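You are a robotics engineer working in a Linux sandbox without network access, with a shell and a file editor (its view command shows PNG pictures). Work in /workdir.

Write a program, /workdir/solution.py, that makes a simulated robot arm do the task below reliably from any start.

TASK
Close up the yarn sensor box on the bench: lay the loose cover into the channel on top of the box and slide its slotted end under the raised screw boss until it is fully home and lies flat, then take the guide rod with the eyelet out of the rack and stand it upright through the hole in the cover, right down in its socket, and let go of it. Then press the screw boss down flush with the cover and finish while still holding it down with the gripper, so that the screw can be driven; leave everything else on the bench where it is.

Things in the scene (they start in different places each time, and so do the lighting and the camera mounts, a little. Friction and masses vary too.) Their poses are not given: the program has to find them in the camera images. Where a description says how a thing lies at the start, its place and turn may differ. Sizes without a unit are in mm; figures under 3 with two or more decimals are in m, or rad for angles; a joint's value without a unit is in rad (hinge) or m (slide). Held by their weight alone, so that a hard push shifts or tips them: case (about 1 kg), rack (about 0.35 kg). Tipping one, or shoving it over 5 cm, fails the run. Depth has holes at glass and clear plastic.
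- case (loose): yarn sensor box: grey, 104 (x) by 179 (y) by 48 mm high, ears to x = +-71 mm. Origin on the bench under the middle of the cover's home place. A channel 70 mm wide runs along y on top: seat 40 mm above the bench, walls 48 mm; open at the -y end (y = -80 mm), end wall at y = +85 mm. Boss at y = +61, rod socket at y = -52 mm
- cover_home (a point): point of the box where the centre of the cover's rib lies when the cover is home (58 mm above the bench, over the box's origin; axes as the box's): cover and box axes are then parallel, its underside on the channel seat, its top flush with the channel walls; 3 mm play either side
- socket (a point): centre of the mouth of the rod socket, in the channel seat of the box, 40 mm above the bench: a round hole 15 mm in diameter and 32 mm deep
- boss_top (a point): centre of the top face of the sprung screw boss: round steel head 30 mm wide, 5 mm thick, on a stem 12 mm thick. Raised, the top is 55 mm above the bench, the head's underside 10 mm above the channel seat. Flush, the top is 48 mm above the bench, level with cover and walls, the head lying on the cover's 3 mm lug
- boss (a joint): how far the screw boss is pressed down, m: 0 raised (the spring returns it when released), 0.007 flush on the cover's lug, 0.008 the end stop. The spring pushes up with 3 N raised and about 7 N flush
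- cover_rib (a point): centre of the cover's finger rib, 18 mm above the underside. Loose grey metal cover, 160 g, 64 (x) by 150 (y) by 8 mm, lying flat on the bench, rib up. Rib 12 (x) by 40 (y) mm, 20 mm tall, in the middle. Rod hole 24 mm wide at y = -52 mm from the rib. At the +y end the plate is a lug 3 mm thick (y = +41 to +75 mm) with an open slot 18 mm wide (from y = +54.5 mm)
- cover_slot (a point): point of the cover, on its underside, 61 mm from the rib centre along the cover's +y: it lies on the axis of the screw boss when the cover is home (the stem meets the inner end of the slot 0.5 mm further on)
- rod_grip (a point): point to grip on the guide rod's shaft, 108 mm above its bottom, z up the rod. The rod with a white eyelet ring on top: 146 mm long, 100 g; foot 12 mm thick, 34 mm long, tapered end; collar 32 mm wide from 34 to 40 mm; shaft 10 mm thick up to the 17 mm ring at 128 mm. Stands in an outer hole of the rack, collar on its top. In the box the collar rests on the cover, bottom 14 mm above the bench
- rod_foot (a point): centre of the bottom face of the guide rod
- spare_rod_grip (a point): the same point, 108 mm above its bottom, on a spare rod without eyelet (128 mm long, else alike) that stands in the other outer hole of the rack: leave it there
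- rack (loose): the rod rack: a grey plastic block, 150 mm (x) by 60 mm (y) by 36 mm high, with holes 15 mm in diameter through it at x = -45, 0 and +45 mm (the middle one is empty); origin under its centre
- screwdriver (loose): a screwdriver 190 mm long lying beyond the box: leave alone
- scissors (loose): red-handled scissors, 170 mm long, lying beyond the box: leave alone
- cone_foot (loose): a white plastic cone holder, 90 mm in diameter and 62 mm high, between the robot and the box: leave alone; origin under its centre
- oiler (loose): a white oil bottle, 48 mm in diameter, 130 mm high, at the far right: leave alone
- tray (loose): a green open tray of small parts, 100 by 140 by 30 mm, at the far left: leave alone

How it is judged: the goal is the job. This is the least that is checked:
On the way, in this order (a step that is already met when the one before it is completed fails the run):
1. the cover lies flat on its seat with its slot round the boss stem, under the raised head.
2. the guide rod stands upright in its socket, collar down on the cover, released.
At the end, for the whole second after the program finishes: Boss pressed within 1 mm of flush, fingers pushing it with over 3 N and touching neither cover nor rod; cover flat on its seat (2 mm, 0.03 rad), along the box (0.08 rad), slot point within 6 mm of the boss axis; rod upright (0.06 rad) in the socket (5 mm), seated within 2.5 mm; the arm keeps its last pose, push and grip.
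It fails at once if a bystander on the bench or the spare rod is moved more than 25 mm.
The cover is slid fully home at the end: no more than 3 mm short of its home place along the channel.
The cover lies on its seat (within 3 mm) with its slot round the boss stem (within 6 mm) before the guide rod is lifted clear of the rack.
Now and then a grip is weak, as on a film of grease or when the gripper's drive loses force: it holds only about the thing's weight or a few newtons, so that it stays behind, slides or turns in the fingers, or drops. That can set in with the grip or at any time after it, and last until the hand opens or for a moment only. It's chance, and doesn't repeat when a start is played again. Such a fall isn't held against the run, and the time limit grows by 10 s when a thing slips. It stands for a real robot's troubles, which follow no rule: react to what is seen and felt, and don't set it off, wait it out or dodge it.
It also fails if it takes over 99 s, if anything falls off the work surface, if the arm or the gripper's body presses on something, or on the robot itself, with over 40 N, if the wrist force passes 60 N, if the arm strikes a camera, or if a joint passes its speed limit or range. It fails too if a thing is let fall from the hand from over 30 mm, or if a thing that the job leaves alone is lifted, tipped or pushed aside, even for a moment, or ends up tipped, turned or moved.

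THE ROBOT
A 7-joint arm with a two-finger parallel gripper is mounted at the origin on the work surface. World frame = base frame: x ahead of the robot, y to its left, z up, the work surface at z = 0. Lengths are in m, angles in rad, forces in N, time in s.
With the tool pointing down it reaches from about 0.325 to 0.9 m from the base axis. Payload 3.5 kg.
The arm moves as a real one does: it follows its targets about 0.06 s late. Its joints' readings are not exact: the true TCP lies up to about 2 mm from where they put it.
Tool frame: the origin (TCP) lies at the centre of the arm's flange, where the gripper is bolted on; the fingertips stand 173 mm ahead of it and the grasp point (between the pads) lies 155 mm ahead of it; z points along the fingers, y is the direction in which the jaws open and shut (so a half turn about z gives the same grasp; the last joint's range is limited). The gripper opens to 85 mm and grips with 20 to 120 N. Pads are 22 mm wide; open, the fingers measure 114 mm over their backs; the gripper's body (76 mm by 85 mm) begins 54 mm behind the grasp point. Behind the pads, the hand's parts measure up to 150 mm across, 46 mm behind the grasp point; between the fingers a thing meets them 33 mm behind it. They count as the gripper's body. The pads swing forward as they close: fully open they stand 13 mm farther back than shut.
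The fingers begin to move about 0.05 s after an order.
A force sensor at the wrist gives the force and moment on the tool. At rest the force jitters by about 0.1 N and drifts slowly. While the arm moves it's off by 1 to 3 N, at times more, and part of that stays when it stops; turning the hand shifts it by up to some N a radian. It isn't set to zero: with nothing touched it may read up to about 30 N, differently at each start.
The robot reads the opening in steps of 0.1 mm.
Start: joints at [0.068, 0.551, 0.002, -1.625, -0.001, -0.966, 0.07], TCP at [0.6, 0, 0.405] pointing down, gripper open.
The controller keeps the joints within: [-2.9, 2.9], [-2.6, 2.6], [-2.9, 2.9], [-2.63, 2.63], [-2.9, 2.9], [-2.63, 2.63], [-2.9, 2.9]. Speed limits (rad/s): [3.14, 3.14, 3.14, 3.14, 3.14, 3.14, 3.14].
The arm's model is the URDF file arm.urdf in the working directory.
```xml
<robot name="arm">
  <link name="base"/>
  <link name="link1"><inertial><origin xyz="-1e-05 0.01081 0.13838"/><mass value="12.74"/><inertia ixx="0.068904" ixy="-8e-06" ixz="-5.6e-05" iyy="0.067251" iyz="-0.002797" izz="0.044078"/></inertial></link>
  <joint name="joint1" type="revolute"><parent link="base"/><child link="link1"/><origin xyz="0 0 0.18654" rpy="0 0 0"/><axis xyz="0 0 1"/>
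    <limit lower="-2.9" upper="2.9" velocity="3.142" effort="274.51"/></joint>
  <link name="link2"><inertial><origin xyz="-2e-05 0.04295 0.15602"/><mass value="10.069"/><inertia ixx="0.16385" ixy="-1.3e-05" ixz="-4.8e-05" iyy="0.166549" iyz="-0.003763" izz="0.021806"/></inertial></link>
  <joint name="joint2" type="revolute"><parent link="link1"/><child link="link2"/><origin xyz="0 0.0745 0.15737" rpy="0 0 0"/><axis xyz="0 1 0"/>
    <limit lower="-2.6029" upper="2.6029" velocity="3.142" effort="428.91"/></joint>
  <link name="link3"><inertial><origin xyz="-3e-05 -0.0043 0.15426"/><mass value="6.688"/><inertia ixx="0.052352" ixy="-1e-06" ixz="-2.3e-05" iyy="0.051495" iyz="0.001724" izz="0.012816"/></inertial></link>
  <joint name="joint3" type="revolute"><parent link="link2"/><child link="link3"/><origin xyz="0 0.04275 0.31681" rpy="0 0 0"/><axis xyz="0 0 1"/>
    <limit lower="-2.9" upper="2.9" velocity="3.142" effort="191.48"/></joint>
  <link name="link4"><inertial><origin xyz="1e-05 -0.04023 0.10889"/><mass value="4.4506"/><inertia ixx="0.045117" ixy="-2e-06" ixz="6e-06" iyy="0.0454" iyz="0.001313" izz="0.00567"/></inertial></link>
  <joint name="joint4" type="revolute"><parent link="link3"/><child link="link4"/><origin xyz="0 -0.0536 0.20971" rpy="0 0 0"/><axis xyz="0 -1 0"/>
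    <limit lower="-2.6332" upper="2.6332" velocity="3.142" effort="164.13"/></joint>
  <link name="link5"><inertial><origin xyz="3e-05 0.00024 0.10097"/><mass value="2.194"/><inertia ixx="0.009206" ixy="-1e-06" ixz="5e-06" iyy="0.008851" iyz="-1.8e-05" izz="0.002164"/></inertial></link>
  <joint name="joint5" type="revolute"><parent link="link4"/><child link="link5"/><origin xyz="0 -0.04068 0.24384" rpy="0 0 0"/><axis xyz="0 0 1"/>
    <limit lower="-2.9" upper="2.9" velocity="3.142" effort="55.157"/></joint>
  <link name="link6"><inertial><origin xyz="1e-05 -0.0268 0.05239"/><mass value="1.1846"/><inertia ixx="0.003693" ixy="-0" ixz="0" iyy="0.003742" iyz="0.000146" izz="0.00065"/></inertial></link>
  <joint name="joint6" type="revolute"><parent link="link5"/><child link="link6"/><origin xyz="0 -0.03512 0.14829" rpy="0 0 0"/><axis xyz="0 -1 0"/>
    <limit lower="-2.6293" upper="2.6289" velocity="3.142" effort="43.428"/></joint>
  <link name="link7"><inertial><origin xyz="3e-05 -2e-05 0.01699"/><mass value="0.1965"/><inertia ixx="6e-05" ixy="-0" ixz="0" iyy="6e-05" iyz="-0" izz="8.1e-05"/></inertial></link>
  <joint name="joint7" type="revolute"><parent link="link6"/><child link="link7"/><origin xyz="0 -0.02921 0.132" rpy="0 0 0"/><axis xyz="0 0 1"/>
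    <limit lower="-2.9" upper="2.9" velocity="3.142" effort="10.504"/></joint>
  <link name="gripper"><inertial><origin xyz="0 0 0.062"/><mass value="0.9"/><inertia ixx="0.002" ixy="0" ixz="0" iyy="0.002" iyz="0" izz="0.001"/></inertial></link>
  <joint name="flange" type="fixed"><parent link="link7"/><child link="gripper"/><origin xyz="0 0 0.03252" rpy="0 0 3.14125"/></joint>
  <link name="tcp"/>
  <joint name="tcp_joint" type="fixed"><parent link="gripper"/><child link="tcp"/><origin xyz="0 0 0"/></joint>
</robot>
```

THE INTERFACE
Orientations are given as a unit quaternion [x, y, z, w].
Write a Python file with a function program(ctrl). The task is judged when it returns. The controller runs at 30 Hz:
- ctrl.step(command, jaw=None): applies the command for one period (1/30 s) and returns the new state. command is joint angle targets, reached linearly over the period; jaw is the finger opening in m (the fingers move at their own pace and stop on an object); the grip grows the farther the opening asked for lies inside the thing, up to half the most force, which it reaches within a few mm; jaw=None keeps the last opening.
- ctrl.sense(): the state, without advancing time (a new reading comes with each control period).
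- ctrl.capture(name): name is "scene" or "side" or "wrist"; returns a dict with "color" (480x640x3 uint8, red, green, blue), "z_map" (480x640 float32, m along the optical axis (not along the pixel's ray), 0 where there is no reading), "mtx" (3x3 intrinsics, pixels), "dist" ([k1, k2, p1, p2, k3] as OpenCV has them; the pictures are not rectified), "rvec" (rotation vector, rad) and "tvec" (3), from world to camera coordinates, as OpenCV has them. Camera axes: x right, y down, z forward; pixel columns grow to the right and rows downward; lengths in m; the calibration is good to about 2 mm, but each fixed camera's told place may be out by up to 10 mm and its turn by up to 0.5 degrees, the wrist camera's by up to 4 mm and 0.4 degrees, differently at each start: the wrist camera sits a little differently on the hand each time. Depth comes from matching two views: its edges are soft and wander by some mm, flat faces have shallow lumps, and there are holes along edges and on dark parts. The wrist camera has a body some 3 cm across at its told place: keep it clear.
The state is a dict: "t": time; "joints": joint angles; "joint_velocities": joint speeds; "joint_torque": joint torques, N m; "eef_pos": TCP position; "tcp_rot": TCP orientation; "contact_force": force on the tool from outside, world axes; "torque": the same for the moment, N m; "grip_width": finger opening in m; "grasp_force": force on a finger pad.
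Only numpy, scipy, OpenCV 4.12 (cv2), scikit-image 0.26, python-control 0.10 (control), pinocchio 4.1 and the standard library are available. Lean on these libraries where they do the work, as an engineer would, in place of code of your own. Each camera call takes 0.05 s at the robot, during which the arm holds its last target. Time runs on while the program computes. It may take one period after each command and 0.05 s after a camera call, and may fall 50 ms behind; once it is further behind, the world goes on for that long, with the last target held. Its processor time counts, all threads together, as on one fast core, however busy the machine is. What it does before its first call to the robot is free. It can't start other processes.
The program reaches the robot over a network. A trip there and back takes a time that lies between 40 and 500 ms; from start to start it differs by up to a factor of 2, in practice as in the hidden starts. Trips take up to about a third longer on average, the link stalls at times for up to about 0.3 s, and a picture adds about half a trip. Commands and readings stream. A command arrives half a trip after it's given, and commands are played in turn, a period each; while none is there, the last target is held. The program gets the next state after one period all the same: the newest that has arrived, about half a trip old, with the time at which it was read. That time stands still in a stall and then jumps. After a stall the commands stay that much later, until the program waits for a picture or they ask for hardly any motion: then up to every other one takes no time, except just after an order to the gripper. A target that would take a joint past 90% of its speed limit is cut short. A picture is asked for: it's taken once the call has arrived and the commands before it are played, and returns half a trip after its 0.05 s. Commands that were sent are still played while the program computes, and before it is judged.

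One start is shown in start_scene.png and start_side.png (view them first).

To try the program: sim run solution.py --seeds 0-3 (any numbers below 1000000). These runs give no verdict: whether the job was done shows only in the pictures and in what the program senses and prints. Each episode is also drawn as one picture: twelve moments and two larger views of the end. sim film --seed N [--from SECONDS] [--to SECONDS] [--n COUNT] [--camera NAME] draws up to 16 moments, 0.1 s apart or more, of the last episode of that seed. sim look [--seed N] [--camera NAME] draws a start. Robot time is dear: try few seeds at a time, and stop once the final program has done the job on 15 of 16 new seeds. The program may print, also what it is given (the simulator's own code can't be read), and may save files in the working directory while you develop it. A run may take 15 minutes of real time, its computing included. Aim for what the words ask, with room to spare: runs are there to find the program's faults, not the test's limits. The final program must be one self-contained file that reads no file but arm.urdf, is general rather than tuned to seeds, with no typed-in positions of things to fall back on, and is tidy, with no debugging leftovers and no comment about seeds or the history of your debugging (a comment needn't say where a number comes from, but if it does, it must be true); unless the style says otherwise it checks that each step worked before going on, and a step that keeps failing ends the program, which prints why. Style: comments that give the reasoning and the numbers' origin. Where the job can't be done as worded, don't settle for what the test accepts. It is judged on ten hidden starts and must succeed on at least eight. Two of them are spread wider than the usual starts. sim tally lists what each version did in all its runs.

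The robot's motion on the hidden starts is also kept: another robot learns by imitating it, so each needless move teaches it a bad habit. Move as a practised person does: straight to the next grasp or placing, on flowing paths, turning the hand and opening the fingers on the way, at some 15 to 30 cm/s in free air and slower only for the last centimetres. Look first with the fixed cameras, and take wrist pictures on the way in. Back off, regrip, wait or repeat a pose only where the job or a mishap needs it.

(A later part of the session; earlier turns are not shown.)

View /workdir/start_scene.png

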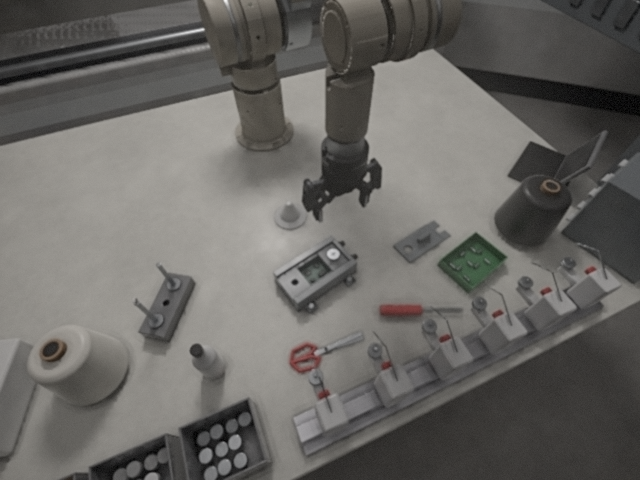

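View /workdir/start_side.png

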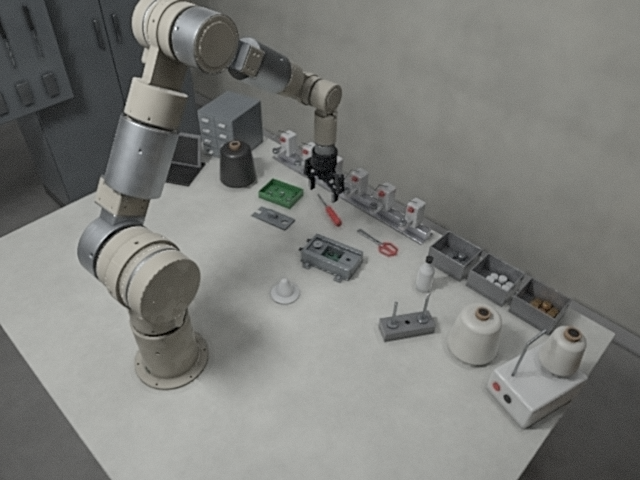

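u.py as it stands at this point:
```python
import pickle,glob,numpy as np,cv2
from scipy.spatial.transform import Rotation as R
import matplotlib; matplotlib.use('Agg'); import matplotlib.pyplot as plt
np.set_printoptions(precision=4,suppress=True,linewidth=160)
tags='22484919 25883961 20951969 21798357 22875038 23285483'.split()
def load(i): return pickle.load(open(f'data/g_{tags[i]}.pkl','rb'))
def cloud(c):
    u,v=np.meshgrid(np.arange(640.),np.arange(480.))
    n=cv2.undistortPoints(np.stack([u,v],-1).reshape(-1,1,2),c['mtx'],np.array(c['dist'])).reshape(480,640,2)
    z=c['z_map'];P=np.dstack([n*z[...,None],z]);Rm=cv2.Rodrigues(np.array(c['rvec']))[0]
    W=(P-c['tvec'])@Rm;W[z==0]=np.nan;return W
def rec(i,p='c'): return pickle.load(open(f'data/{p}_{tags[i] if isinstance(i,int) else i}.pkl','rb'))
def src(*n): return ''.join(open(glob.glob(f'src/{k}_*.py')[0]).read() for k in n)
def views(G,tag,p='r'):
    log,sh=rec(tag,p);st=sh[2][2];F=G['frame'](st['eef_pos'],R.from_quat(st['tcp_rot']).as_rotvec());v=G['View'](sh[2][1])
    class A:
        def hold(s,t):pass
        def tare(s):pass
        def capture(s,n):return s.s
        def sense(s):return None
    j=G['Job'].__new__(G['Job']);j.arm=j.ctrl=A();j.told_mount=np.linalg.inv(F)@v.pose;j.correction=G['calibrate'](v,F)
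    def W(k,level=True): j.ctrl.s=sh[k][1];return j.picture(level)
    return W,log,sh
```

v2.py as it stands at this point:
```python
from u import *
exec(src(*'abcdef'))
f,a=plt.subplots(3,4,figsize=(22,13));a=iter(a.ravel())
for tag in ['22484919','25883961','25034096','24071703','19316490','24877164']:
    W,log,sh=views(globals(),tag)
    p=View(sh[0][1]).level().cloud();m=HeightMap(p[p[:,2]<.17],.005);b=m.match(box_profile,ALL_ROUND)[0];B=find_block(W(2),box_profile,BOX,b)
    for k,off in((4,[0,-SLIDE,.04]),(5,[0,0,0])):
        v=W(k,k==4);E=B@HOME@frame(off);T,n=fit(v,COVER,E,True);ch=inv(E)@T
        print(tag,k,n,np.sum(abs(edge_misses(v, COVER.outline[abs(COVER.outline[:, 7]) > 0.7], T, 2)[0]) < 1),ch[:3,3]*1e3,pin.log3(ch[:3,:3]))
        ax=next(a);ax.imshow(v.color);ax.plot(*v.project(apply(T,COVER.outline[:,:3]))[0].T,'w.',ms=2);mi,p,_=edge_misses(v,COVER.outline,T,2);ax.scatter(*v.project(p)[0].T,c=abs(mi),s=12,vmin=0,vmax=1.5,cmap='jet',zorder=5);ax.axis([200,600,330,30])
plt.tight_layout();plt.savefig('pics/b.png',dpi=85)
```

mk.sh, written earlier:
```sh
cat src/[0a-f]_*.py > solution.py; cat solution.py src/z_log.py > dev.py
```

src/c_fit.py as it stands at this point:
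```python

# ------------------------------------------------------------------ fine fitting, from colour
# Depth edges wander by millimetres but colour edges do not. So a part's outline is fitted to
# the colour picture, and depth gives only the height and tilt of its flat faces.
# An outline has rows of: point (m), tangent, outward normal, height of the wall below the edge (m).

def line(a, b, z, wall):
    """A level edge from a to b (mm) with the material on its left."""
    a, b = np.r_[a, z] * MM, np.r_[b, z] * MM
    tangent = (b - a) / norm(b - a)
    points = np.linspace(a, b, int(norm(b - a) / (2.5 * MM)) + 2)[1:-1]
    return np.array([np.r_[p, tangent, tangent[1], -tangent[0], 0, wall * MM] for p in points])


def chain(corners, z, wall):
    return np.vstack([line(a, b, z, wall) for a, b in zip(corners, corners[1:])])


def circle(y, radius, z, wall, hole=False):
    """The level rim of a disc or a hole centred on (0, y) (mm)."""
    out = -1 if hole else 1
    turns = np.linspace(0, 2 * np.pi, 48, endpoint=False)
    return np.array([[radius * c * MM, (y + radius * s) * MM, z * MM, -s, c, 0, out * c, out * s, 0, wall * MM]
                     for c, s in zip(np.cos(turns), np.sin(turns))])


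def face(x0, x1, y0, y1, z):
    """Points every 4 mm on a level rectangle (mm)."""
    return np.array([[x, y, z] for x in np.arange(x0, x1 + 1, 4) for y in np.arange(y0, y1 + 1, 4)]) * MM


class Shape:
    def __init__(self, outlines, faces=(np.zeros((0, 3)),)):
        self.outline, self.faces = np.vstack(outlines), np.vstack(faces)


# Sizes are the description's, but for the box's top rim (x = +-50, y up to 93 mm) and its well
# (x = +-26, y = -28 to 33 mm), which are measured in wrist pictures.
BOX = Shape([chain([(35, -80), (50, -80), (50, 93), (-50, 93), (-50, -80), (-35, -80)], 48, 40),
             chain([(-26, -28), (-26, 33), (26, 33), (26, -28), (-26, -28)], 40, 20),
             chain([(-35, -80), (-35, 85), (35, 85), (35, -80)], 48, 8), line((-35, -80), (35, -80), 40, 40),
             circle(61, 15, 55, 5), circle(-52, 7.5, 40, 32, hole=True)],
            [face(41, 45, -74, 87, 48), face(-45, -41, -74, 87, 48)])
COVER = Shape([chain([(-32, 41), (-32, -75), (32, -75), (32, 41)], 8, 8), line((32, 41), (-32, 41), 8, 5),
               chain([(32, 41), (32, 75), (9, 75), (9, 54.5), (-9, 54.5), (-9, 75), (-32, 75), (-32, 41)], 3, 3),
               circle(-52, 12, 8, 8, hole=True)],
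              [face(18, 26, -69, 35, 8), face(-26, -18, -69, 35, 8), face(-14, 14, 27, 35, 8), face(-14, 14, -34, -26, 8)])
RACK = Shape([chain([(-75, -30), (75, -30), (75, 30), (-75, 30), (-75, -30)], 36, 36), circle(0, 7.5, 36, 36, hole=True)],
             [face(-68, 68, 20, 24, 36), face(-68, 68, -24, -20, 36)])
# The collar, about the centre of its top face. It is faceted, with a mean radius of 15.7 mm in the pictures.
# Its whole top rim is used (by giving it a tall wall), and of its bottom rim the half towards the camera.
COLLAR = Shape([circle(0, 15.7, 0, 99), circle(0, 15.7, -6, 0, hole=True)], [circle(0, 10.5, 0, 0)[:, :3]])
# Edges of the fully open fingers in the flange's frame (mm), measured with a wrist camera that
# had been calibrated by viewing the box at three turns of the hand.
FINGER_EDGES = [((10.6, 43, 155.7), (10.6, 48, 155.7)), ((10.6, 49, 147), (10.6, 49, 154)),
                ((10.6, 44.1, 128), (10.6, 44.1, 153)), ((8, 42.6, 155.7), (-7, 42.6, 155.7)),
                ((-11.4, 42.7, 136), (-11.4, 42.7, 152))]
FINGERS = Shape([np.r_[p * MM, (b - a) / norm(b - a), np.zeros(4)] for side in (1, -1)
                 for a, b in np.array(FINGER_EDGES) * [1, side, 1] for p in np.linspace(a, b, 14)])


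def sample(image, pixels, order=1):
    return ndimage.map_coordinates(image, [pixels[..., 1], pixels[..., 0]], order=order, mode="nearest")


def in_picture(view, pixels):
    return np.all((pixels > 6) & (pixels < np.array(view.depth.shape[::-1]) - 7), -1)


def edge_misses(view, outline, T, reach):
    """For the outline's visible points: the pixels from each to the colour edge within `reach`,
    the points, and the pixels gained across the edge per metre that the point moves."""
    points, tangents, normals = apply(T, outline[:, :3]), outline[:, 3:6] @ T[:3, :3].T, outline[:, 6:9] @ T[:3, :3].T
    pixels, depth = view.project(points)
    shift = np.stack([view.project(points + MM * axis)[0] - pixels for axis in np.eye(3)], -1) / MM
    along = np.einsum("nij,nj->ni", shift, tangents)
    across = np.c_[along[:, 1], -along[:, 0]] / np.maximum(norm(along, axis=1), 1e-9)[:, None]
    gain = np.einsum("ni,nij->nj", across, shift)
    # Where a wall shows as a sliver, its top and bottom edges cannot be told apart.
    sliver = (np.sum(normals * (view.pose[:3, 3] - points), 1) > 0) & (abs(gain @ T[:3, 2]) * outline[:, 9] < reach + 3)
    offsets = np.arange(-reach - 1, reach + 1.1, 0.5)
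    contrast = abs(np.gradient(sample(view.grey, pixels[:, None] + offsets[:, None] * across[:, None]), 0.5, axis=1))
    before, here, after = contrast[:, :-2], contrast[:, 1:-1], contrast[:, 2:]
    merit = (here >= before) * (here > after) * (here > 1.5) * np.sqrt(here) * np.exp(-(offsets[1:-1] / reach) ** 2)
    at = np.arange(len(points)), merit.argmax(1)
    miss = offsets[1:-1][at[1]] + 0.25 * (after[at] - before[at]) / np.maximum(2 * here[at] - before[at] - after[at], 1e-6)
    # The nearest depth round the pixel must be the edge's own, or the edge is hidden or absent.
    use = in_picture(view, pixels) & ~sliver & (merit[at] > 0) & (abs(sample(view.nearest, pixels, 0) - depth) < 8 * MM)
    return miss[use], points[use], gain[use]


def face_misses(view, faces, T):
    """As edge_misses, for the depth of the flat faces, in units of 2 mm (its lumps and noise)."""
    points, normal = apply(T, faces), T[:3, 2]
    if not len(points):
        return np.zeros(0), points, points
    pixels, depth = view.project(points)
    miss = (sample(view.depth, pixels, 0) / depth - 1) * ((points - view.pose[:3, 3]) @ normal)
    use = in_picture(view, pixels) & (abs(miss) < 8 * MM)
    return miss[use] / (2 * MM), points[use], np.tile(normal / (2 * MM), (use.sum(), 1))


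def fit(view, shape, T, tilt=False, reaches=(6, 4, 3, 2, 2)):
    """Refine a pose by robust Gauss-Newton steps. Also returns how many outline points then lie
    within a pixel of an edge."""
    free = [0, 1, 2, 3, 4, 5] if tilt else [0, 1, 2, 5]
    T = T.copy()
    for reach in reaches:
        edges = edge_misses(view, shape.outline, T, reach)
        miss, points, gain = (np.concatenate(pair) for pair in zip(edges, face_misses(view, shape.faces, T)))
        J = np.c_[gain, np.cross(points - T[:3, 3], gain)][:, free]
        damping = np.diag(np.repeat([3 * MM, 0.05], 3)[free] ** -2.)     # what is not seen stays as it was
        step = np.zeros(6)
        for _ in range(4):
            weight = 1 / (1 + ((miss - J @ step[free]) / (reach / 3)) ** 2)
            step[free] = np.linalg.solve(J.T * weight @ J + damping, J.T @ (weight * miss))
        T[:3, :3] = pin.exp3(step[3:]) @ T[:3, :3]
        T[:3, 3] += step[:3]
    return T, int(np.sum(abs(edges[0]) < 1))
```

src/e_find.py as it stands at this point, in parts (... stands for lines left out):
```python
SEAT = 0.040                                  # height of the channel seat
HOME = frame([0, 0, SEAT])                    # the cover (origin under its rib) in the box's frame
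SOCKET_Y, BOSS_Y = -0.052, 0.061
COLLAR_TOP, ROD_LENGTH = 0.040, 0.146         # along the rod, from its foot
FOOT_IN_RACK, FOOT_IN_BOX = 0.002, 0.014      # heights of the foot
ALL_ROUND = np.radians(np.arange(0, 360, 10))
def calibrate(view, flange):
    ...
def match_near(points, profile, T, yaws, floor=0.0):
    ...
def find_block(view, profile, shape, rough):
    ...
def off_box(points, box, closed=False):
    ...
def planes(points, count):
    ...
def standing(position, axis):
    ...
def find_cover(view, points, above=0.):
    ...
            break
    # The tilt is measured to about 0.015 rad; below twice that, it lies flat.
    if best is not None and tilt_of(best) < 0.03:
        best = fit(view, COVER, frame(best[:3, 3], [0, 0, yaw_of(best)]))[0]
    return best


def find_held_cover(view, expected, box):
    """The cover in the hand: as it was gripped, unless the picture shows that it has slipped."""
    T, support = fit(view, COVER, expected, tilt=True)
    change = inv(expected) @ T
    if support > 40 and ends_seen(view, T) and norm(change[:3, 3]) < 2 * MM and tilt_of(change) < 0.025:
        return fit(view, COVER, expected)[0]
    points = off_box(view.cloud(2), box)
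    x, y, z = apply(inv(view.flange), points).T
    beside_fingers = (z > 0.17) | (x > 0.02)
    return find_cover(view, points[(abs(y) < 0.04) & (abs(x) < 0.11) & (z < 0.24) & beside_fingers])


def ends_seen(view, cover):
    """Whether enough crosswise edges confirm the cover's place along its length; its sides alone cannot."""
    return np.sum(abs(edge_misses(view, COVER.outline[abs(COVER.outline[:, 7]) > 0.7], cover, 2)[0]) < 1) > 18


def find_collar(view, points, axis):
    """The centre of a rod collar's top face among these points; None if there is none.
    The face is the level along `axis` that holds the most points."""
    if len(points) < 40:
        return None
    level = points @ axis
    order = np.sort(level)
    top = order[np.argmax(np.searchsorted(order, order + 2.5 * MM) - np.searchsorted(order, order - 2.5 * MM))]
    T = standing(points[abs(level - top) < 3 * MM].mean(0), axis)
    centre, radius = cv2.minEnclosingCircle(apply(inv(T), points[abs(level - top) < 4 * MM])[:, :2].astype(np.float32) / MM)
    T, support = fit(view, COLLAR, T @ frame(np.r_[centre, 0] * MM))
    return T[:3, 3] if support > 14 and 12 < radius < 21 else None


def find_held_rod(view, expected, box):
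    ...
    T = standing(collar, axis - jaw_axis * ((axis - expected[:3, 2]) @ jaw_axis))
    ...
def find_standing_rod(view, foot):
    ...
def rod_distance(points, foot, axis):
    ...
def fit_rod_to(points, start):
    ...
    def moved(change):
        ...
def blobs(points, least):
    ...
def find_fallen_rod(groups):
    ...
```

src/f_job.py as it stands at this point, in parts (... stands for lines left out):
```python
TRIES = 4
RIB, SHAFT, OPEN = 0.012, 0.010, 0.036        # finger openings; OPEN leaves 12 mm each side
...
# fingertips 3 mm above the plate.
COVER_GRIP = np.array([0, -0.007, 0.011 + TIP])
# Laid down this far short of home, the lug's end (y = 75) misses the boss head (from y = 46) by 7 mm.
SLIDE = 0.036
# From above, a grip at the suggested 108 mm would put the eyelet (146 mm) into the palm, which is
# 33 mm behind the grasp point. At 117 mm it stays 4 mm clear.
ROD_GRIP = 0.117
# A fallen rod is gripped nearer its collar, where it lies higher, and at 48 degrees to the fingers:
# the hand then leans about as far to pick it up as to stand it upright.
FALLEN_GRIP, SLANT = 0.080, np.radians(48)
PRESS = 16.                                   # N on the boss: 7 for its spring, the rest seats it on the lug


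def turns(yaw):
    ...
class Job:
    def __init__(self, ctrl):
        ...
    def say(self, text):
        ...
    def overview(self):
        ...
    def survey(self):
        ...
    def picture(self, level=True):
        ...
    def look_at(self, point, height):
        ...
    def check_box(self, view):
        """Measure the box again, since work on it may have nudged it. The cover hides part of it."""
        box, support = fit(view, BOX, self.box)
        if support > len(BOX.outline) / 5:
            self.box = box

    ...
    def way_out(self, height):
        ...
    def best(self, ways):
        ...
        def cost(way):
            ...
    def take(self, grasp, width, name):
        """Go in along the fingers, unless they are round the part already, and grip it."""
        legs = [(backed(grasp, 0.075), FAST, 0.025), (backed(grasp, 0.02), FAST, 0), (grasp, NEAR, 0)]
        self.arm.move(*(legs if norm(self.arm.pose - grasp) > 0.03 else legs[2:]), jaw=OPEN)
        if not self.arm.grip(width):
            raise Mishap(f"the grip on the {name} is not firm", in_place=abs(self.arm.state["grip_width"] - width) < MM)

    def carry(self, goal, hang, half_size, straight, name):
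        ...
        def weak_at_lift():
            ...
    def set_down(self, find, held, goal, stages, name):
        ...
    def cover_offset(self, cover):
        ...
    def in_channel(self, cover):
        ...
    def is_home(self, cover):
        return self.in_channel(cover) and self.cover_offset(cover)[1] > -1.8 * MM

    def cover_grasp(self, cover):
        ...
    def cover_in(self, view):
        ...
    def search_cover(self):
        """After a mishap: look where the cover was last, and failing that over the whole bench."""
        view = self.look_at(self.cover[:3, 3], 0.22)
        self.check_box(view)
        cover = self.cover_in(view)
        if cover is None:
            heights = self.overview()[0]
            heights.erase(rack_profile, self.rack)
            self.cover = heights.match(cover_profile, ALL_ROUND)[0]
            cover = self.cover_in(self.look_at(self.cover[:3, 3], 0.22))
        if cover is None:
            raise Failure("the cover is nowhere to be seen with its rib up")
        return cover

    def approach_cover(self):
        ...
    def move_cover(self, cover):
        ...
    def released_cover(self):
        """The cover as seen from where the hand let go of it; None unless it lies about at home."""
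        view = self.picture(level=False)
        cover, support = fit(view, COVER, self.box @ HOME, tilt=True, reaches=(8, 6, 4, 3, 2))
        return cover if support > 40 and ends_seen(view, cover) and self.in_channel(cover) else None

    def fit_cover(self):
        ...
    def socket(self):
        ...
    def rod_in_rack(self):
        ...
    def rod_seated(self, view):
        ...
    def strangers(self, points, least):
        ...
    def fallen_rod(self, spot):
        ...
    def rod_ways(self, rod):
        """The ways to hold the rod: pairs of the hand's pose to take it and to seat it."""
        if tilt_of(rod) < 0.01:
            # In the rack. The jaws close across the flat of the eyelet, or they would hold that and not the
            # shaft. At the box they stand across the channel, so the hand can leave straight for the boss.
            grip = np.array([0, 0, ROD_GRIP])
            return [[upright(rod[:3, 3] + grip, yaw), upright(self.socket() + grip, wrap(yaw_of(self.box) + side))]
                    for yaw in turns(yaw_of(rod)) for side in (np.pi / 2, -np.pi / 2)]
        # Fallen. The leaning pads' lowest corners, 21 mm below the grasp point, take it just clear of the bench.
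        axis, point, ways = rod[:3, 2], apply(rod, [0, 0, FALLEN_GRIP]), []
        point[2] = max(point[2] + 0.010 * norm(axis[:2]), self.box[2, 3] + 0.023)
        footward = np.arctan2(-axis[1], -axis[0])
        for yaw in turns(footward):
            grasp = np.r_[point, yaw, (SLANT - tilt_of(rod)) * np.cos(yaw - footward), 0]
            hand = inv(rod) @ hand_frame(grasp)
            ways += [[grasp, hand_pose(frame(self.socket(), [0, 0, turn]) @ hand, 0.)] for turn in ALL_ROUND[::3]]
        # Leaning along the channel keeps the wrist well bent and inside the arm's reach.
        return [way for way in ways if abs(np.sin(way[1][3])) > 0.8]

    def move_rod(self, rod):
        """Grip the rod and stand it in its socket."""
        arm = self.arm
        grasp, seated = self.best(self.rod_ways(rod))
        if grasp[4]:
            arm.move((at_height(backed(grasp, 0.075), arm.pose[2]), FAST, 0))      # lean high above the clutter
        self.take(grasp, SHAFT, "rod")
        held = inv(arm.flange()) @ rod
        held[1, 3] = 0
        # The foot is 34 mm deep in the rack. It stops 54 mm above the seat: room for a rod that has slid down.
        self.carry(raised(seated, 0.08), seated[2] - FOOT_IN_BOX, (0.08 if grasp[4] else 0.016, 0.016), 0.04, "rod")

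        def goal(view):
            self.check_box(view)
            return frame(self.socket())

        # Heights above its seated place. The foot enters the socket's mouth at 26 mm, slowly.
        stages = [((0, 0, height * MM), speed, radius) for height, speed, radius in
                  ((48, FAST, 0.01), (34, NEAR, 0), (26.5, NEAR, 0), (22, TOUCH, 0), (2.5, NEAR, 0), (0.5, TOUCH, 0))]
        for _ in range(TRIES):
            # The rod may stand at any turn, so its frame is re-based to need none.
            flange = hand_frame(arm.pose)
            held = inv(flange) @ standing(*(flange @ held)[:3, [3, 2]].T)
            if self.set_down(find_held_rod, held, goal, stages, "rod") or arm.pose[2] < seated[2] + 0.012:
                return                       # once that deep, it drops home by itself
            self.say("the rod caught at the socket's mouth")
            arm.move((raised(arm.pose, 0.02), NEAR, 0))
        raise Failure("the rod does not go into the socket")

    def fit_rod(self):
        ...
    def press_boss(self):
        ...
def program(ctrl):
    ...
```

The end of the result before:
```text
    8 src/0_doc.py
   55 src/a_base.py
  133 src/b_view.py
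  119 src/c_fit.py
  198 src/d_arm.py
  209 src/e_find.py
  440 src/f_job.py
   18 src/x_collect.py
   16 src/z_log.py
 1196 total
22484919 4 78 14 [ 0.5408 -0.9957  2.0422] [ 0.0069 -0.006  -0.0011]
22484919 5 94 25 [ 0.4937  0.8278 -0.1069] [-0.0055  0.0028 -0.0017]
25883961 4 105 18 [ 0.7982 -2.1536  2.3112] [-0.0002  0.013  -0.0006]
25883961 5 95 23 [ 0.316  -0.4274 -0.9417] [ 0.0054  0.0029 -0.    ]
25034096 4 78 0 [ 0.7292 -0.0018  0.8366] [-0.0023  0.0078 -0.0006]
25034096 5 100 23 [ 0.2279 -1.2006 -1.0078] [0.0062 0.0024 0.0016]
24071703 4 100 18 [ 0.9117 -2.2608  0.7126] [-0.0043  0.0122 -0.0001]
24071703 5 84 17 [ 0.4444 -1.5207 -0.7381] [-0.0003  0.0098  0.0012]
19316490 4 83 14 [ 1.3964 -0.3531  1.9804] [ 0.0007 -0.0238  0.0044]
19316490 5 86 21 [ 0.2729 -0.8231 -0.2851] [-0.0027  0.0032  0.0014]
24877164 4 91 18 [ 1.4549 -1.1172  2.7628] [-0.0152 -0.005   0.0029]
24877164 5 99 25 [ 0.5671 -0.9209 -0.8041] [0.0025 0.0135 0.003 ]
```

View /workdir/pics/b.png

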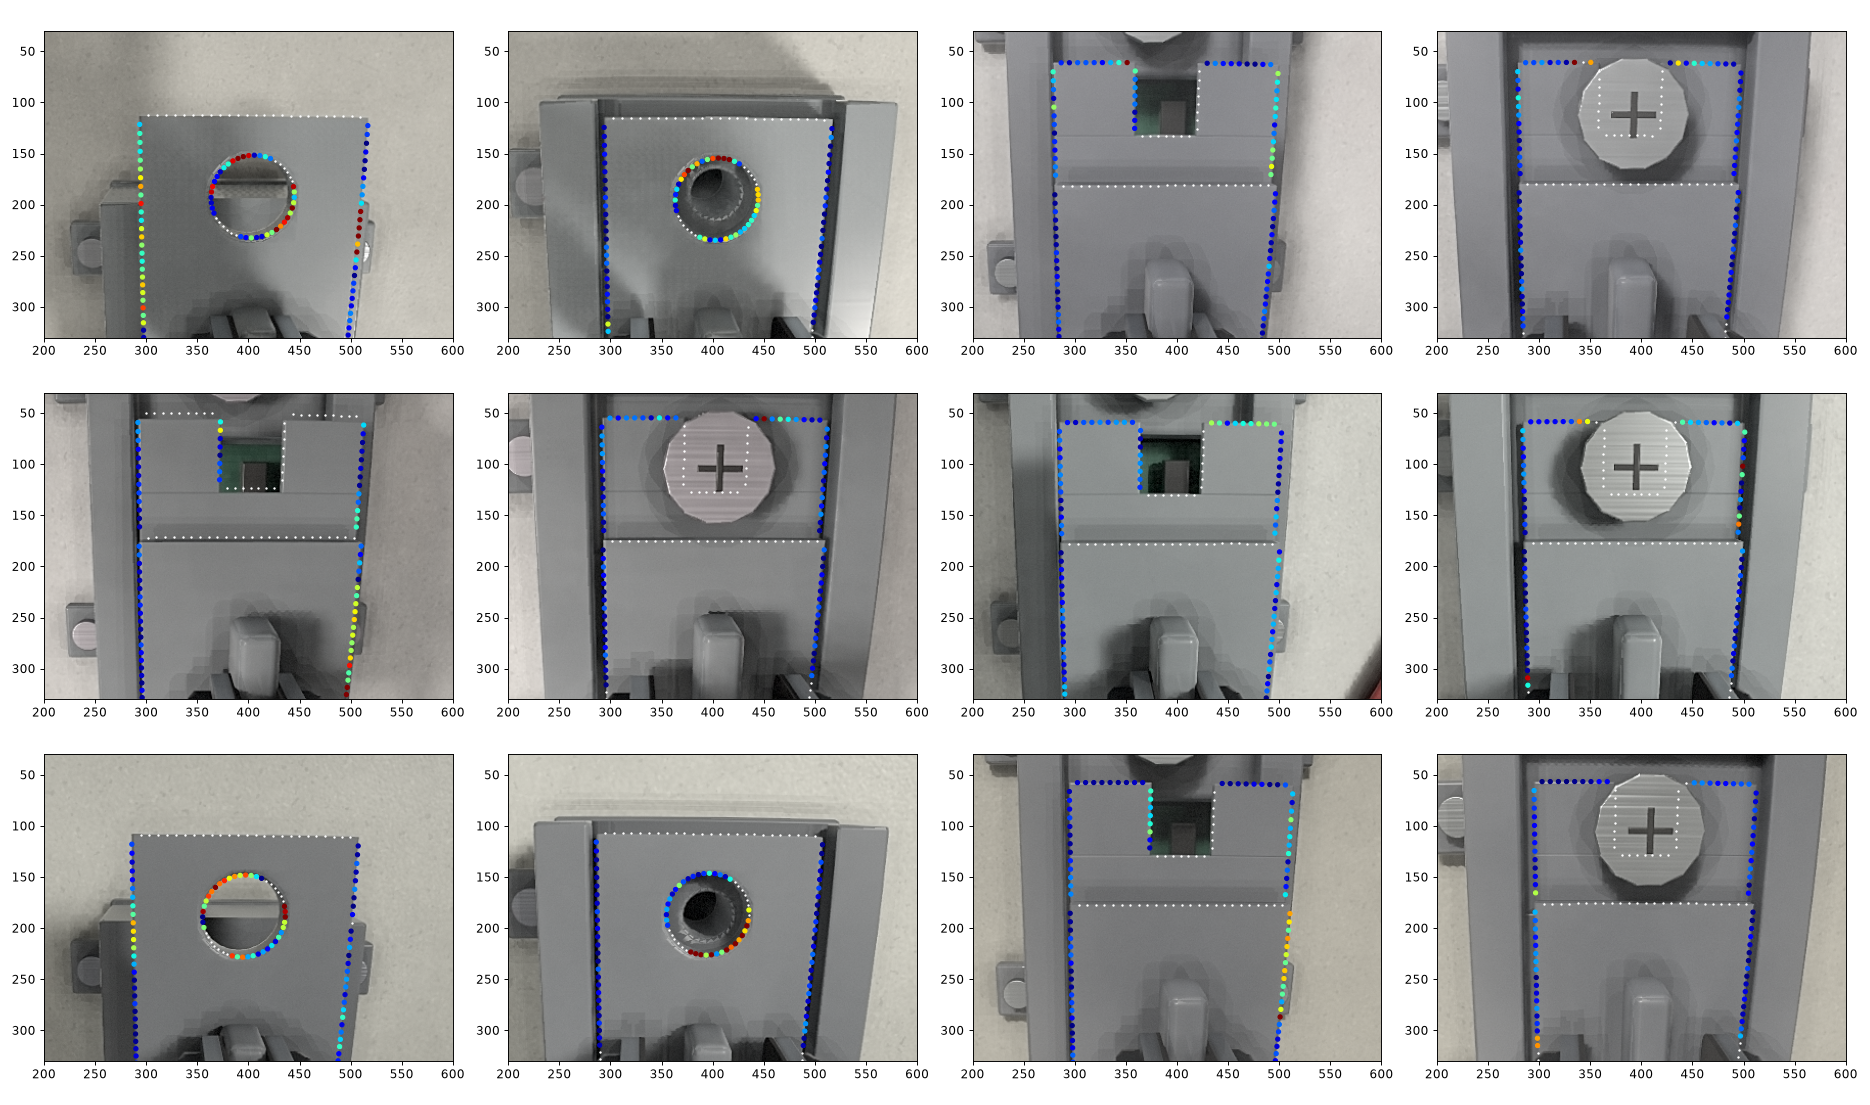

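```bash
cd /workdir; python3 - <<'E'
s=open('src/c_fit.py').read()
a=s.index("    # Where a wall shows");b=s.index("    offsets = ")
s=s[:a]+'''    # A wall that faces the camera shows two edges. Within 3.5 pixels they blur into one, at its middle;
    # a little farther apart the wrong one may be taken, so those points wait for a shorter reach.
    facing = np.sum(normals * (view.pose[:3, 3] - points), 1) > 0
    wall = -(gain @ T[:3, 2]) * outline[:, 9] * facing
    pixels = pixels + across * np.where(abs(wall) < 3.5, wall / 2, 0)[:, None]
    doubtful = ((abs(wall) >= 3.5) & (abs(wall) < reach + 1.5)) | (facing & (outline[:, 9] == 0))
'''+s[b:]
s=s.replace("~sliver","~doubtful").replace("circle(-52, 12, 8","circle(-52, 12.2, 8").replace("circle(61, 15, 55","circle(61, 14.75, 55")
s=s.replace("height of the wall below the edge (m).","height of the wall below the edge (m).\n# A point without a wall counts only while its normal points away from the camera.")
s=s.replace("""# Sizes are the description's, but for the box's top rim (x = +-50, y up to 93 mm) and its well
# (x = +-26, y = -28 to 33 mm), which are measured in wrist pictures.""","""# Sizes are the description's, but for those taken from wrist pictures: the box's top rim (x = +-50,
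# y up to 93 mm), its well (x = +-26, y = -28 to 33 mm) and the mean radii of faceted round parts.""").replace(" It is faceted, with a mean radius of 15.7 mm in the pictures.","")
open('src/c_fit.py','w').write(s)
s=open('src/e_find.py').read()
a=s.index('def find_held_cover');b=s.index('def find_collar')
s=s[:a]+'''def ends_seen(view, cover, reach=2):
    """How many points of the crosswise edges confirm the cover's place along its length; its sides cannot."""
    return np.sum(abs(edge_misses(view, COVER.outline[abs(COVER.outline[:, 7]) > 0.7], cover, reach)[0]) < reach / 2)


def find_held_cover(view, expected, box):
    """The cover in the hand; None if not seen. Between the pads it can only slide and swing in their
    plane, so its top face gives swing and drop, and a search along its length gives the rest."""
    points = off_box(view.cloud(2), box)
    x, y, z = apply(inv(view.flange), points).T
    plane = next(planes(points[(x > 0.012) & (x < 0.045) & (abs(y) > 0.01) & (abs(y) < 0.029) & (z > 0.14) & (z < 0.22)], 1), None)
    if plane is None:
        return None
    pivot, jaw_axis, normal = apply(view.flange, [0, 0, GRASP_DEPTH + 0.01]), view.flange[:3, 1], plane[:3, 2]
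    if abs(normal @ jaw_axis) > 0.1 or (pivot - plane[:3, 3]) @ normal > 0.035:
        return None
    T = frame(pivot, jaw_axis * np.arcsin(np.cross(expected[:3, 2], normal) @ jaw_axis)) @ frame(-pivot) @ expected
    drop = apply(inv(T), plane[:3, 3])[2] - 8 * MM
    T = max((T @ frame([0, along * MM, drop]) for along in range(-20, 21)), key=lambda T: ends_seen(view, T, 4))
    T, support = fit(view, COVER, T, tilt=True, reaches=(4, 3, 2, 2))
    if tilt_of(inv(expected) @ T) < 0.03:          # within the measurement's noise: it has not swung
        T[:3, :3] = expected[:3, :3]
        T, support = fit(view, COVER, T, reaches=(4, 3, 2, 2))
    return T if support > 50 and ends_seen(view, T) > 18 else None


'''+s[b:]
open('src/e_find.py','w').write(s)
s=open('src/f_job.py').read()
s=s.replace("support > 40 and ends_seen(view, cover) and","support > 50 and ends_seen(view, cover) > 18 and")
open('src/f_job.py','w').write(s)
E
cat > v2.py <<'E'
from u import *
import time
exec(src(*'abcdef'))
for tag in ['22484919','25883961','25034096','24071703','19316490','24877164']:
    W,log,sh=views(globals(),tag)
    p=View(sh[0][1]).level().cloud();m=HeightMap(p[p[:,2]<.17],.005);b=m.match(box_profile,ALL_ROUND)[0];B=find_block(W(2),box_profile,BOX,b)
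    v=W(3);p=off_box(v.cloud(2),B);C=find_cover(v,p[(p[:,2]<.095)&(norm(p[:,:2]-v.flange[:2,3],axis=1)<.16)],B[2,3]+.004)
    st=next(l[2] for l in log if l[2]['grasp_force']>25);held=inv(frame(st['eef_pos'],R.from_quat(st['tcp_rot']).as_rotvec()))@C
    v=W(4);t=time.process_time();T=find_held_cover(v,v.flange@held,B);ch=inv(v.flange@held)@T
    print(tag,ends_seen(v,T),ch[:3,3]*1e3,pin.log3(ch[:3,:3]),round(time.process_time()-t,3),(find_held_cover(v,v.flange@held@frame([0,.008,.007],[.2,0,0]),B)-T)[:3,3]*1e3)
    v=W(5,False);E=B@HOME;T,n=fit(v,COVER,E,True,(8,6,4,3,2));ch=inv(E)@T;B2,n2=fit(v,BOX,B);print('      ',n,ends_seen(v,T),ch[:3,3]*1e3,tilt_of(ch),'box',n2,(inv(B)@B2)[:3,3]*1e3)
    if tag=='24071703':
        v=W(6);p=off_box(v.cloud(2),B);C=find_cover(v,p[(p[:,2]<.095)&(norm(p[:,:2]-B[:2,3],axis=1)<.16)],B[2,3]+.004);print('home search',(inv(E)@C)[:3,3]*1e3)
class Ct:
    def sense(s): return load(0)['s']
j=Job(Ct());j.box=frame([.57,0,0]);j.obstacles=np.zeros((1,3));j.rods=[]
for pos in [(.42,.25),(.55,.2),(.65,-.2)]:
  for a in range(0,360,30):
    j.arm.pose=upright([*pos,.23],0.5);j.arm.joints=j.arm.solve(j.arm.pose,load(0)['s']['joints'])
    d=np.array([np.cos(np.radians(a)),np.sin(np.radians(a)),-.1]);rod=standing([*pos,.02],d/norm(d))
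    try:
        g,s=j.best(j.rod_ways(rod));q=j.arm.joints;Q=[q]
        for P in np.vstack([plan(j.arm.pose,[(at_height(backed(g,.075),.23),FAST,0),(backed(g,.075),FAST,0),(g,FAST,0),(at_height(g,.18),FAST,0),(raised(s,.08),FAST,0),(s,FAST,0)])]):
            q=j.arm.solve(P,q)
            if q is None: raise Failure('path %s %s'%(P,Q[-1]))
            Q.append(q)
        print(pos,a,g[3:],s[3:],abs(np.diff(Q,axis=0)).max()*30,abs(np.array(Q)).max(0)[[2,4]])
    except Failure as e: print(pos,a,e)
E
python3 v2.py
```

```text
22484919 44 [-0.0858  0.2671 -0.0197] [ 0.     -0.      0.0022] 0.159 [ 0.0193 -0.0031  0.1948]
       133 59 [ 0.7844  0.7084 -0.1611] 0.004335157558043317 box 188 [0.2515 0.2915 1.2491]
25883961 44 [-0.3119  0.0748 -0.1985] [ 0.     -0.      0.0034] 0.169 [-0.0826  0.0271  0.0241]
       125 51 [ 0.307  -1.0904 -0.8281] 0.01155062145568817 box 214 [-0.6443 -1.0807  0.4424]
25034096 45 [ 0.0851 -0.5222 -0.5817] [ 0. -0.  0.] 0.146 [-0.0975  0.0349 -0.0235]
       131 52 [ 0.3567 -1.0327 -0.8759] 0.009952420141954955 box 203 [-0.7275 -0.7708  0.4272]
24071703 44 [ 0.4048 -0.6927 -0.5295] [ 0.    -0.     0.003] 0.172 [-0.0328  0.0247  0.1193]
       114 41 [ 0.497  -1.4593 -0.8244] 0.00906376516279503 box 173 [-0.5922  0.0707 -0.4365]
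home search [ 0.87   -1.4068 -0.0363]
19316490 50 [-0.4924 -0.4547  0.1057] [0.     0.     0.0045] 0.16 [ 0.0548 -0.0058  0.115 ]
       126 56 [ 0.3092 -0.4109 -0.3106] 0.004901338980578138 box 160 [-0.2836 -0.2943  1.0773]
24877164 45 [0.1077 0.4196 0.5864] [ 0.     -0.      0.0024] 0.155 [-0.0616  0.2176  0.0964]
       129 52 [ 0.5721 -1.0672 -0.7428] 0.017208668499267634 box 226 [-0.6066 -0.1988  0.7389]
(0.42, 0.25) 0 [0.     0.8327 0.    ] [ 1.0472 -0.8378  0.    ] 3.077737302986845 [0.6423 0.9112]
(0.42, 0.25) 30 [0.5236 0.8327 0.    ] [ 1.0472 -0.8378  0.    ] 2.465476446004491 [0.6416 0.9077]
(0.42, 0.25) 60 [1.0472 0.8327 0.    ] [ 1.0472 -0.8378  0.    ] 1.9175027156340896 [0.6418 0.907 ]
(0.42, 0.25) 90 [1.5708 0.8327 0.    ] [ 1.5708 -0.8378  0.    ] 1.4486490115261552 [0.3646 0.5827]
(0.42, 0.25) 120 [-1.0472 -0.8327  0.    ] [-1.0472  0.8378 -0.    ] 2.6087538838498823 [0.5615 0.4741]
(0.42, 0.25) 150 [-0.5236 -0.8327  0.    ] [-1.0472  0.8378  0.    ] 2.6726039782996125 [0.8446 0.4045]
(0.42, 0.25) 180 [-0.     -0.8327  0.    ] [ 1.0472  0.8378 -0.    ] 3.1186129286590503 [0.9656 0.3582]
(0.42, 0.25) 210 no way of holding the hand reaches the part
(0.42, 0.25) 240 no way of holding the hand reaches the part
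(0.42, 0.25) 270 [-1.5708  0.8327  0.    ] [-1.5708 -0.8378  0.    ] 15.219261976175588 [1.0349 1.0286]
(0.42, 0.25) 300 [-1.0472  0.8327  0.    ] [-1.0472 -0.8378  0.    ] 1.3298374035361837 [0.8958 0.6012]
(0.42, 0.25) 330 [-0.5236  0.8327  0.    ] [-1.0472 -0.8378 -0.    ] 1.3773533043943504 [0.8953 0.3879]
(0.55, 0.2) 0 path [0.6752 0.2    0.23   0.0364 0.7721 0.    ] [ 0.2732  1.3725  0.112  -0.0899  0.1174 -2.3957  0.3391]
(0.55, 0.2) 30 path [0.6545 0.2603 0.23   0.5211 0.7438 0.    ] [ 0.458   1.3573 -0.0282 -0.1884 -0.0319 -2.3065 -0.0906]
(0.55, 0.2) 60 [1.0472 0.8327 0.    ] [ 1.0472 -0.8378  0.    ] 2.215580776505319 [0.6417 0.9076]
(0.55, 0.2) 90 [1.5708 0.8327 0.    ] [ 1.5708 -0.8378  0.    ] 1.3330534179590892 [0.3647 0.5819]
(0.55, 0.2) 120 [-1.0472 -0.8327  0.    ] [-1.0472  0.8378 -0.    ] 2.410932607470404 [0.5993 0.4817]
(0.55, 0.2) 150 [-0.5236 -0.8327  0.    ] [-1.0472  0.8378  0.    ] 2.27113801150617 [0.9168 0.3839]
(0.55, 0.2) 180 [-0.     -0.8327  0.    ] [ 1.0472  0.8378 -0.    ] 2.220458765886878 [0.8113 0.4737]
(0.55, 0.2) 210 path [ 0.4499  0.1422  0.23    0.5202 -0.7125  0.    ] [ 0.1578  0.249   0.1734 -2.5931 -0.2416  0.3761  0.0481]
(0.55, 0.2) 240 path [ 0.4825  0.083   0.1017  1.0472 -0.8327  0.    ] [-0.4868  0.7445  0.1538 -2.2009  1.5085 -0.7194 -2.8595]
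(0.55, 0.2) 270 [ 1.5708 -0.8327  0.    ] [1.5708 0.8378 0.    ] 3.0290971759857777 [0.5889 0.7577]
(0.55, 0.2) 300 [-1.0472  0.8327  0.    ] [-1.0472 -0.8378  0.    ] 1.4457073354098031 [0.8958 0.4915]
(0.55, 0.2) 330 [-0.5236  0.8327  0.    ] [-1.0472 -0.8378 -0.    ] 1.464682701814937 [0.8964 0.3221]
(0.65, -0.2) 0 no way of holding the hand reaches the part
(0.65, -0.2) 30 no way of holding the hand reaches the part
(0.65, -0.2) 60 [1.0472 0.8327 0.    ] [ 1.0472 -0.8378  0.    ] 1.70735662554939 [0.6421 0.9056]
(0.65, -0.2) 90 [1.5708 0.8327 0.    ] [ 1.5708 -0.8378  0.    ] 0.9865647689832313 [0.6018 0.5802]
(0.65, -0.2) 120 [-1.0472 -0.8327  0.    ] [-1.0472  0.8378 -0.    ] 2.4787307016526117 [0.9292 0.3837]
(0.65, -0.2) 150 [-0.5236 -0.8327  0.    ] [-1.0472  0.8378  0.    ] 2.192564485115592 [0.5379 0.3866]
(0.65, -0.2) 180 [-0.     -0.8327  0.    ] [ 1.0472  0.8378 -0.    ] 29.74871777813722 [0.8471 0.5994]
(0.65, -0.2) 210 [ 0.5236 -0.8327  0.    ] [1.0472 0.8378 0.    ] 14.561581991914347 [1.1097 1.025 ]
(0.65, -0.2) 240 [ 1.0472 -0.8327  0.    ] [1.0472 0.8378 0.    ] 1.7606897028279156 [0.4725 0.6112]
(0.65, -0.2) 270 [ 1.5708 -0.8327  0.    ] [1.5708 0.8378 0.    ] 1.9430865894332128 [0.5762 0.4297]
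(0.65, -0.2) 300 no way of holding the hand reaches the part
(0.65, -0.2) 330 no way of holding the hand reaches the part
```

```bash
cd /workdir; python3 - <<'E'
s=open('src/e_find.py').read()
s=s.replace('''    drop = apply(inv(T), plane[:3, 3])[2] - 8 * MM
    T = max((T @ frame([0, along * MM, drop]) for along in range(-20, 21)), key=lambda T: ends_seen(view, T, 4))
''','''    T = T @ frame([0, 0, apply(inv(T), plane[:3, 3])[2] - 8 * MM])
    if ends_seen(view, T, 4) < 35:
        T = max((T @ frame([0, along * MM, 0]) for along in range(-20, 21)), key=lambda slid: ends_seen(view, slid, 4))
''')
open('src/e_find.py','w').write(s)
s=open('src/c_fit.py').read()
a=s.index('BOX = Shape');b=s.index('COVER = Shape')
s=s[:a]+'''CLOSED_BOX = Shape([chain([(35, -80), (50, -80), (50, 93), (-50, 93), (-50, -80), (-35, -80)], 48, 40),
                    chain([(-35, -80), (-35, 85), (35, 85), (35, -80)], 48, 8), line((-35, -80), (35, -80), 40, 40),
                    circle(61, 14.75, 55, 5), circle(-52, 7.5, 40, 32, hole=True)],
                   [face(41, 45, -74, 87, 48), face(-45, -41, -74, 87, 48)])
BOX = Shape([CLOSED_BOX.outline, chain([(-26, -28), (-26, 33), (26, 33), (26, -28), (-26, -28)], 40, 20)], [CLOSED_BOX.faces])
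'''+s[b:]
open('src/c_fit.py','w').write(s)
s=open('src/f_job.py').read()
s=s.replace('''fit(view, BOX, self.box)
        if support > len(BOX.outline) / 5''','''fit(view, CLOSED_BOX, self.box)
        if support > len(CLOSED_BOX.outline) / 4''').replace("> -1.8 * MM","> -2 * MM")
s=s.replace('''        self.check_box(view)
        cover = self.cover_in(view)''','''        box = find_block(view, box_profile, CLOSED_BOX, self.box)
        self.box = self.box if box is None else box
        cover = self.cover_in(view)''')
a=s.index("# A fallen rod is gripped");b=s.index("PRESS =")
s=s[:a]+'''# A fallen rod is gripped nearer its collar, where it lies higher, and at 72 degrees to the fingers:
# the hand leans a little to pick it up, and keeps its wrist 0.2 m above the bench to stand it upright.
FALLEN_GRIP, SLANT = 0.080, np.radians(72)
'''+s[b:]
s=s.replace('''        if grasp[4]:
            arm.move((at_height(backed(grasp, 0.075), arm.pose[2]), FAST, 0))      # lean high above the clutter
''','')
s=s.replace('''        legs = [(backed(grasp, 0.075), FAST, 0.025), (backed(grasp, 0.02), FAST, 0), (grasp, NEAR, 0)]
        self.arm.move(*(legs if norm(self.arm.pose - grasp) > 0.03 else legs[2:]), jaw=OPEN)
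''','''        here, before = self.arm.pose, backed(grasp, 0.075)
        legs = [(grasp, NEAR, 0)]
        if norm(here - grasp) > 0.03:
            legs[:0] = [(before, FAST, 0.025), (backed(grasp, 0.02), FAST, 0)]
        if here[2] - before[2] > 0.05:          # from high up, come over the part before sinking among tall things
            legs[:0] = [(at_height(before, here[2] - 0.03), FAST, 0.05)]
        self.arm.move(*legs, jaw=OPEN)
''')
s=s.replace("Leaning along the channel keeps the wrist well bent and inside the arm's reach.","Leaning to the robot's left or right keeps the wrist well bent and inside the arm's reach.")
open('src/f_job.py','w').write(s)
s=open('v2.py').read()
s=s[:s.index('for tag')]+s[s.index('class Ct'):]
open('v3.py','w').write(s)
E
python3 v3.py; sh mk.sh; sim run dev.py --seeds 7-10
```

```text
(0.42, 0.25) 0 [0.     0.4138 0.    ] [ 1.0472 -1.2566  0.    ] 9.973754739325221 [0.8575 1.6115]
(0.42, 0.25) 30 [0.5236 0.4138 0.    ] [ 1.0472 -1.2566 -0.    ] 31.625301992317127 [1.4584 1.268 ]
(0.42, 0.25) 60 [1.0472 0.4138 0.    ] [ 1.0472 -1.2566  0.    ] 2.7395002906993127 [0.6479 1.1747]
(0.42, 0.25) 90 [1.5708 0.4138 0.    ] [ 1.5708 -1.2566 -0.    ] 1.6419423449479598 [0.4353 0.7274]
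(0.42, 0.25) 120 [-1.0472 -0.4138  0.    ] [-1.0472  1.2566 -0.    ] 2.5344841543102237 [0.3392 0.5221]
(0.42, 0.25) 150 [-0.5236 -0.4138  0.    ] [-1.0472  1.2566  0.    ] 2.6932335403867325 [0.5271 0.5215]
(0.42, 0.25) 180 [-0.     -0.4138  0.    ] [ 1.0472  1.2566 -0.    ] 3.024865274000963 [0.6912 0.4689]
(0.42, 0.25) 210 path [ 0.3249  0.1951  0.1405  0.5236 -0.4138  0.    ] [ 0.8147  0.4276 -0.1286 -2.5906  0.0751  0.2816  0.1089]
(0.42, 0.25) 240 path [ 0.3651  0.1549  0.1427  1.0472 -0.4138  0.    ] [-0.1722  0.3268  0.4666 -2.4587  1.0038 -0.1739 -1.7706]
(0.42, 0.25) 270 [ 1.5708 -0.4138  0.    ] [1.5708 1.2566 0.    ] 3.1600148933311267 [0.6463 0.572 ]
(0.42, 0.25) 300 [-1.0472  0.4138  0.    ] [-1.0472 -1.2566 -0.    ] 1.264330629532588 [1.0988 0.3838]
(0.42, 0.25) 330 [-0.5236  0.4138  0.    ] [-1.0472 -1.2566  0.    ] 1.4323232674309527 [1.0994 0.2471]
(0.55, 0.2) 0 [0.     0.4138 0.    ] [ 1.0472 -1.2566  0.    ] 30.72804492120217 [1.4521 1.2739]
(0.55, 0.2) 30 [0.5236 0.4138 0.    ] [ 1.0472 -1.2566 -0.    ] 5.012849865360966 [0.6776 1.2387]
(0.55, 0.2) 60 [1.0472 0.4138 0.    ] [ 1.0472 -1.2566  0.    ] 2.364354781387994 [0.6488 1.1394]
(0.55, 0.2) 90 [1.5708 0.4138 0.    ] [ 1.5708 -1.2566 -0.    ] 1.398738425884798 [0.4354 0.726 ]
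(0.55, 0.2) 120 [-1.0472 -0.4138  0.    ] [-1.0472  1.2566 -0.    ] 2.4081998186798836 [0.3615 0.5224]
(0.55, 0.2) 150 [-0.5236 -0.4138  0.    ] [-1.0472  1.2566  0.    ] 2.47601583733518 [0.5077 0.5212]
(0.55, 0.2) 180 [-0.     -0.4138  0.    ] [ 1.0472  1.2566 -0.    ] 2.4274976606455123 [0.4951 0.4686]
(0.55, 0.2) 210 [ 0.5236 -0.4138  0.    ] [1.0472 1.2566 0.    ] 1.794737037525406 [0.3477 0.469 ]
(0.55, 0.2) 240 [ 1.0472 -0.4138  0.    ] [1.0472 1.2566 0.    ] 3.0458108254247196 [0.6209 0.5267]
(0.55, 0.2) 270 [ 1.5708 -0.4138  0.    ] [1.5708 1.2566 0.    ] 2.531417641695235 [0.6464 0.5483]
(0.55, 0.2) 300 [-1.0472  0.4138  0.    ] [-1.0472 -1.2566 -0.    ] 1.353049048043136 [1.0987 0.2926]
(0.55, 0.2) 330 [-0.5236  0.4138  0.    ] [-1.0472 -1.2566  0.    ] 1.4848390988041276 [1.1001 0.2077]
(0.65, -0.2) 0 path [ 0.7565 -0.2     0.2278  0.0147  0.4017  0.    ] [-0.1701  1.2672 -0.0426 -0.2645 -0.0475 -1.9846 -0.2369]
(0.65, -0.2) 30 [0.5236 0.4138 0.    ] [ 1.0472 -1.2566 -0.    ] 2.1596036779913974 [0.6485 1.117 ]
(0.65, -0.2) 60 [1.0472 0.4138 0.    ] [ 1.0472 -1.2566  0.    ] 1.5304741890529416 [0.6486 1.1111]
(0.65, -0.2) 90 [1.5708 0.4138 0.    ] [ 1.5708 -1.2566 -0.    ] 0.9322871545882585 [0.4354 0.7225]
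(0.65, -0.2) 120 [-1.0472 -0.4138  0.    ] [-1.0472  1.2566 -0.    ] 2.51289919668595 [0.4498 0.5209]
(0.65, -0.2) 150 [-0.5236 -0.4138  0.    ] [-1.0472  1.2566  0.    ] 2.3084613236980545 [0.3129 0.5195]
(0.65, -0.2) 180 [-0.     -0.4138  0.    ] [ 1.0472  1.2566 -0.    ] 1.5804302533957855 [0.3477 0.4689]
(0.65, -0.2) 210 [ 0.5236 -0.4138  0.    ] [1.0472 1.2566 0.    ] 1.5131265391796611 [0.4447 0.4696]
(0.65, -0.2) 240 [ 1.0472 -0.4138  0.    ] [1.0472 1.2566 0.    ] 1.805080867886708 [0.3477 0.47  ]
(0.65, -0.2) 270 [ 1.5708 -0.4138  0.    ] [1.5708 1.2566 0.    ] 1.9797675609280518 [0.6528 0.5483]
(0.65, -0.2) 300 [-1.0472  0.4138  0.    ] [-1.0472 -1.2566 -0.    ] 1.7326889494047215 [1.1009 0.2003]
(0.65, -0.2) 330 path [ 0.7397 -0.2518  0.23   -0.4656  0.3904  0.    ] [-0.296   1.2442  0.0253 -0.2746  0.0285 -1.9919  0.145 ]
seed 7: ran (22.67 s, 0.62 s of it while the program computed)
  peaks (forces smoothed over 0.04 s; joint_speed as a share of its limit): {'wrist_N': 14.73, 'joint_speed': 0.28}
  printed:
     10.2 s  the cover is home (+0.0 mm along the channel, +0.0 mm across)
     18.1 s  the rod is seated (0.2 mm off centre, -0.6 mm in height)
     21.3 s  holding the boss down with 15 N (-0.9 mm from flush as measured)
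    tag 24071703
seed 8: ran (23.56 s, 0.61 s of it while the program computed)
  peaks (forces smoothed over 0.04 s; joint_speed as a share of its limit): {'wrist_N': 19.91, 'joint_speed': 0.42}
  printed:
      6.0 s  the grip on the cover went weak, so it was put back
     11.0 s  the cover is home (-0.4 mm along the channel, +0.2 mm across)
     19.2 s  the rod is seated (0.6 mm off centre, -0.6 mm in height)
     22.2 s  holding the boss down with 19 N (-0.6 mm from flush as measured)
    tag 19316490
seed 9: ran (23.17 s, 0.64 s of it while the program computed)
  peaks (forces smoothed over 0.04 s; joint_speed as a share of its limit): {'wrist_N': 17.29, 'joint_speed': 0.6}
  printed:
      8.7 s  the cover is home (-0.2 mm along the channel, +0.2 mm across)
     18.8 s  the rod is seated (0.1 mm off centre, -0.7 mm in height)
     21.7 s  holding the boss down with 17 N (-0.5 mm from flush as measured)
    tag 24877164
seed 10: ran (23.39 s, 0.58 s of it while the program computed)
  peaks (forces smoothed over 0.04 s; joint_speed as a share of its limit): {'wrist_N': 15.6, 'joint_speed': 0.54}
  printed:
      8.7 s  the cover is home (-0.1 mm along the channel, -0.5 mm across)
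     17.6 s  the rod is seated (0.5 mm off centre, -0.0 mm in height)
     21.9 s  holding the boss down with 16 N (-2.4 mm from flush as measured)
    tag 26326526
seed 7 drawn, picture: /workdir/pics/film_20_7.png
seed 8 drawn, picture: /workdir/pics/film_20_8.png
seed 9 drawn, picture: /workdir/pics/film_20_9.png
seed 10 drawn, picture: /workdir/pics/film_20_10.png
4 run
```

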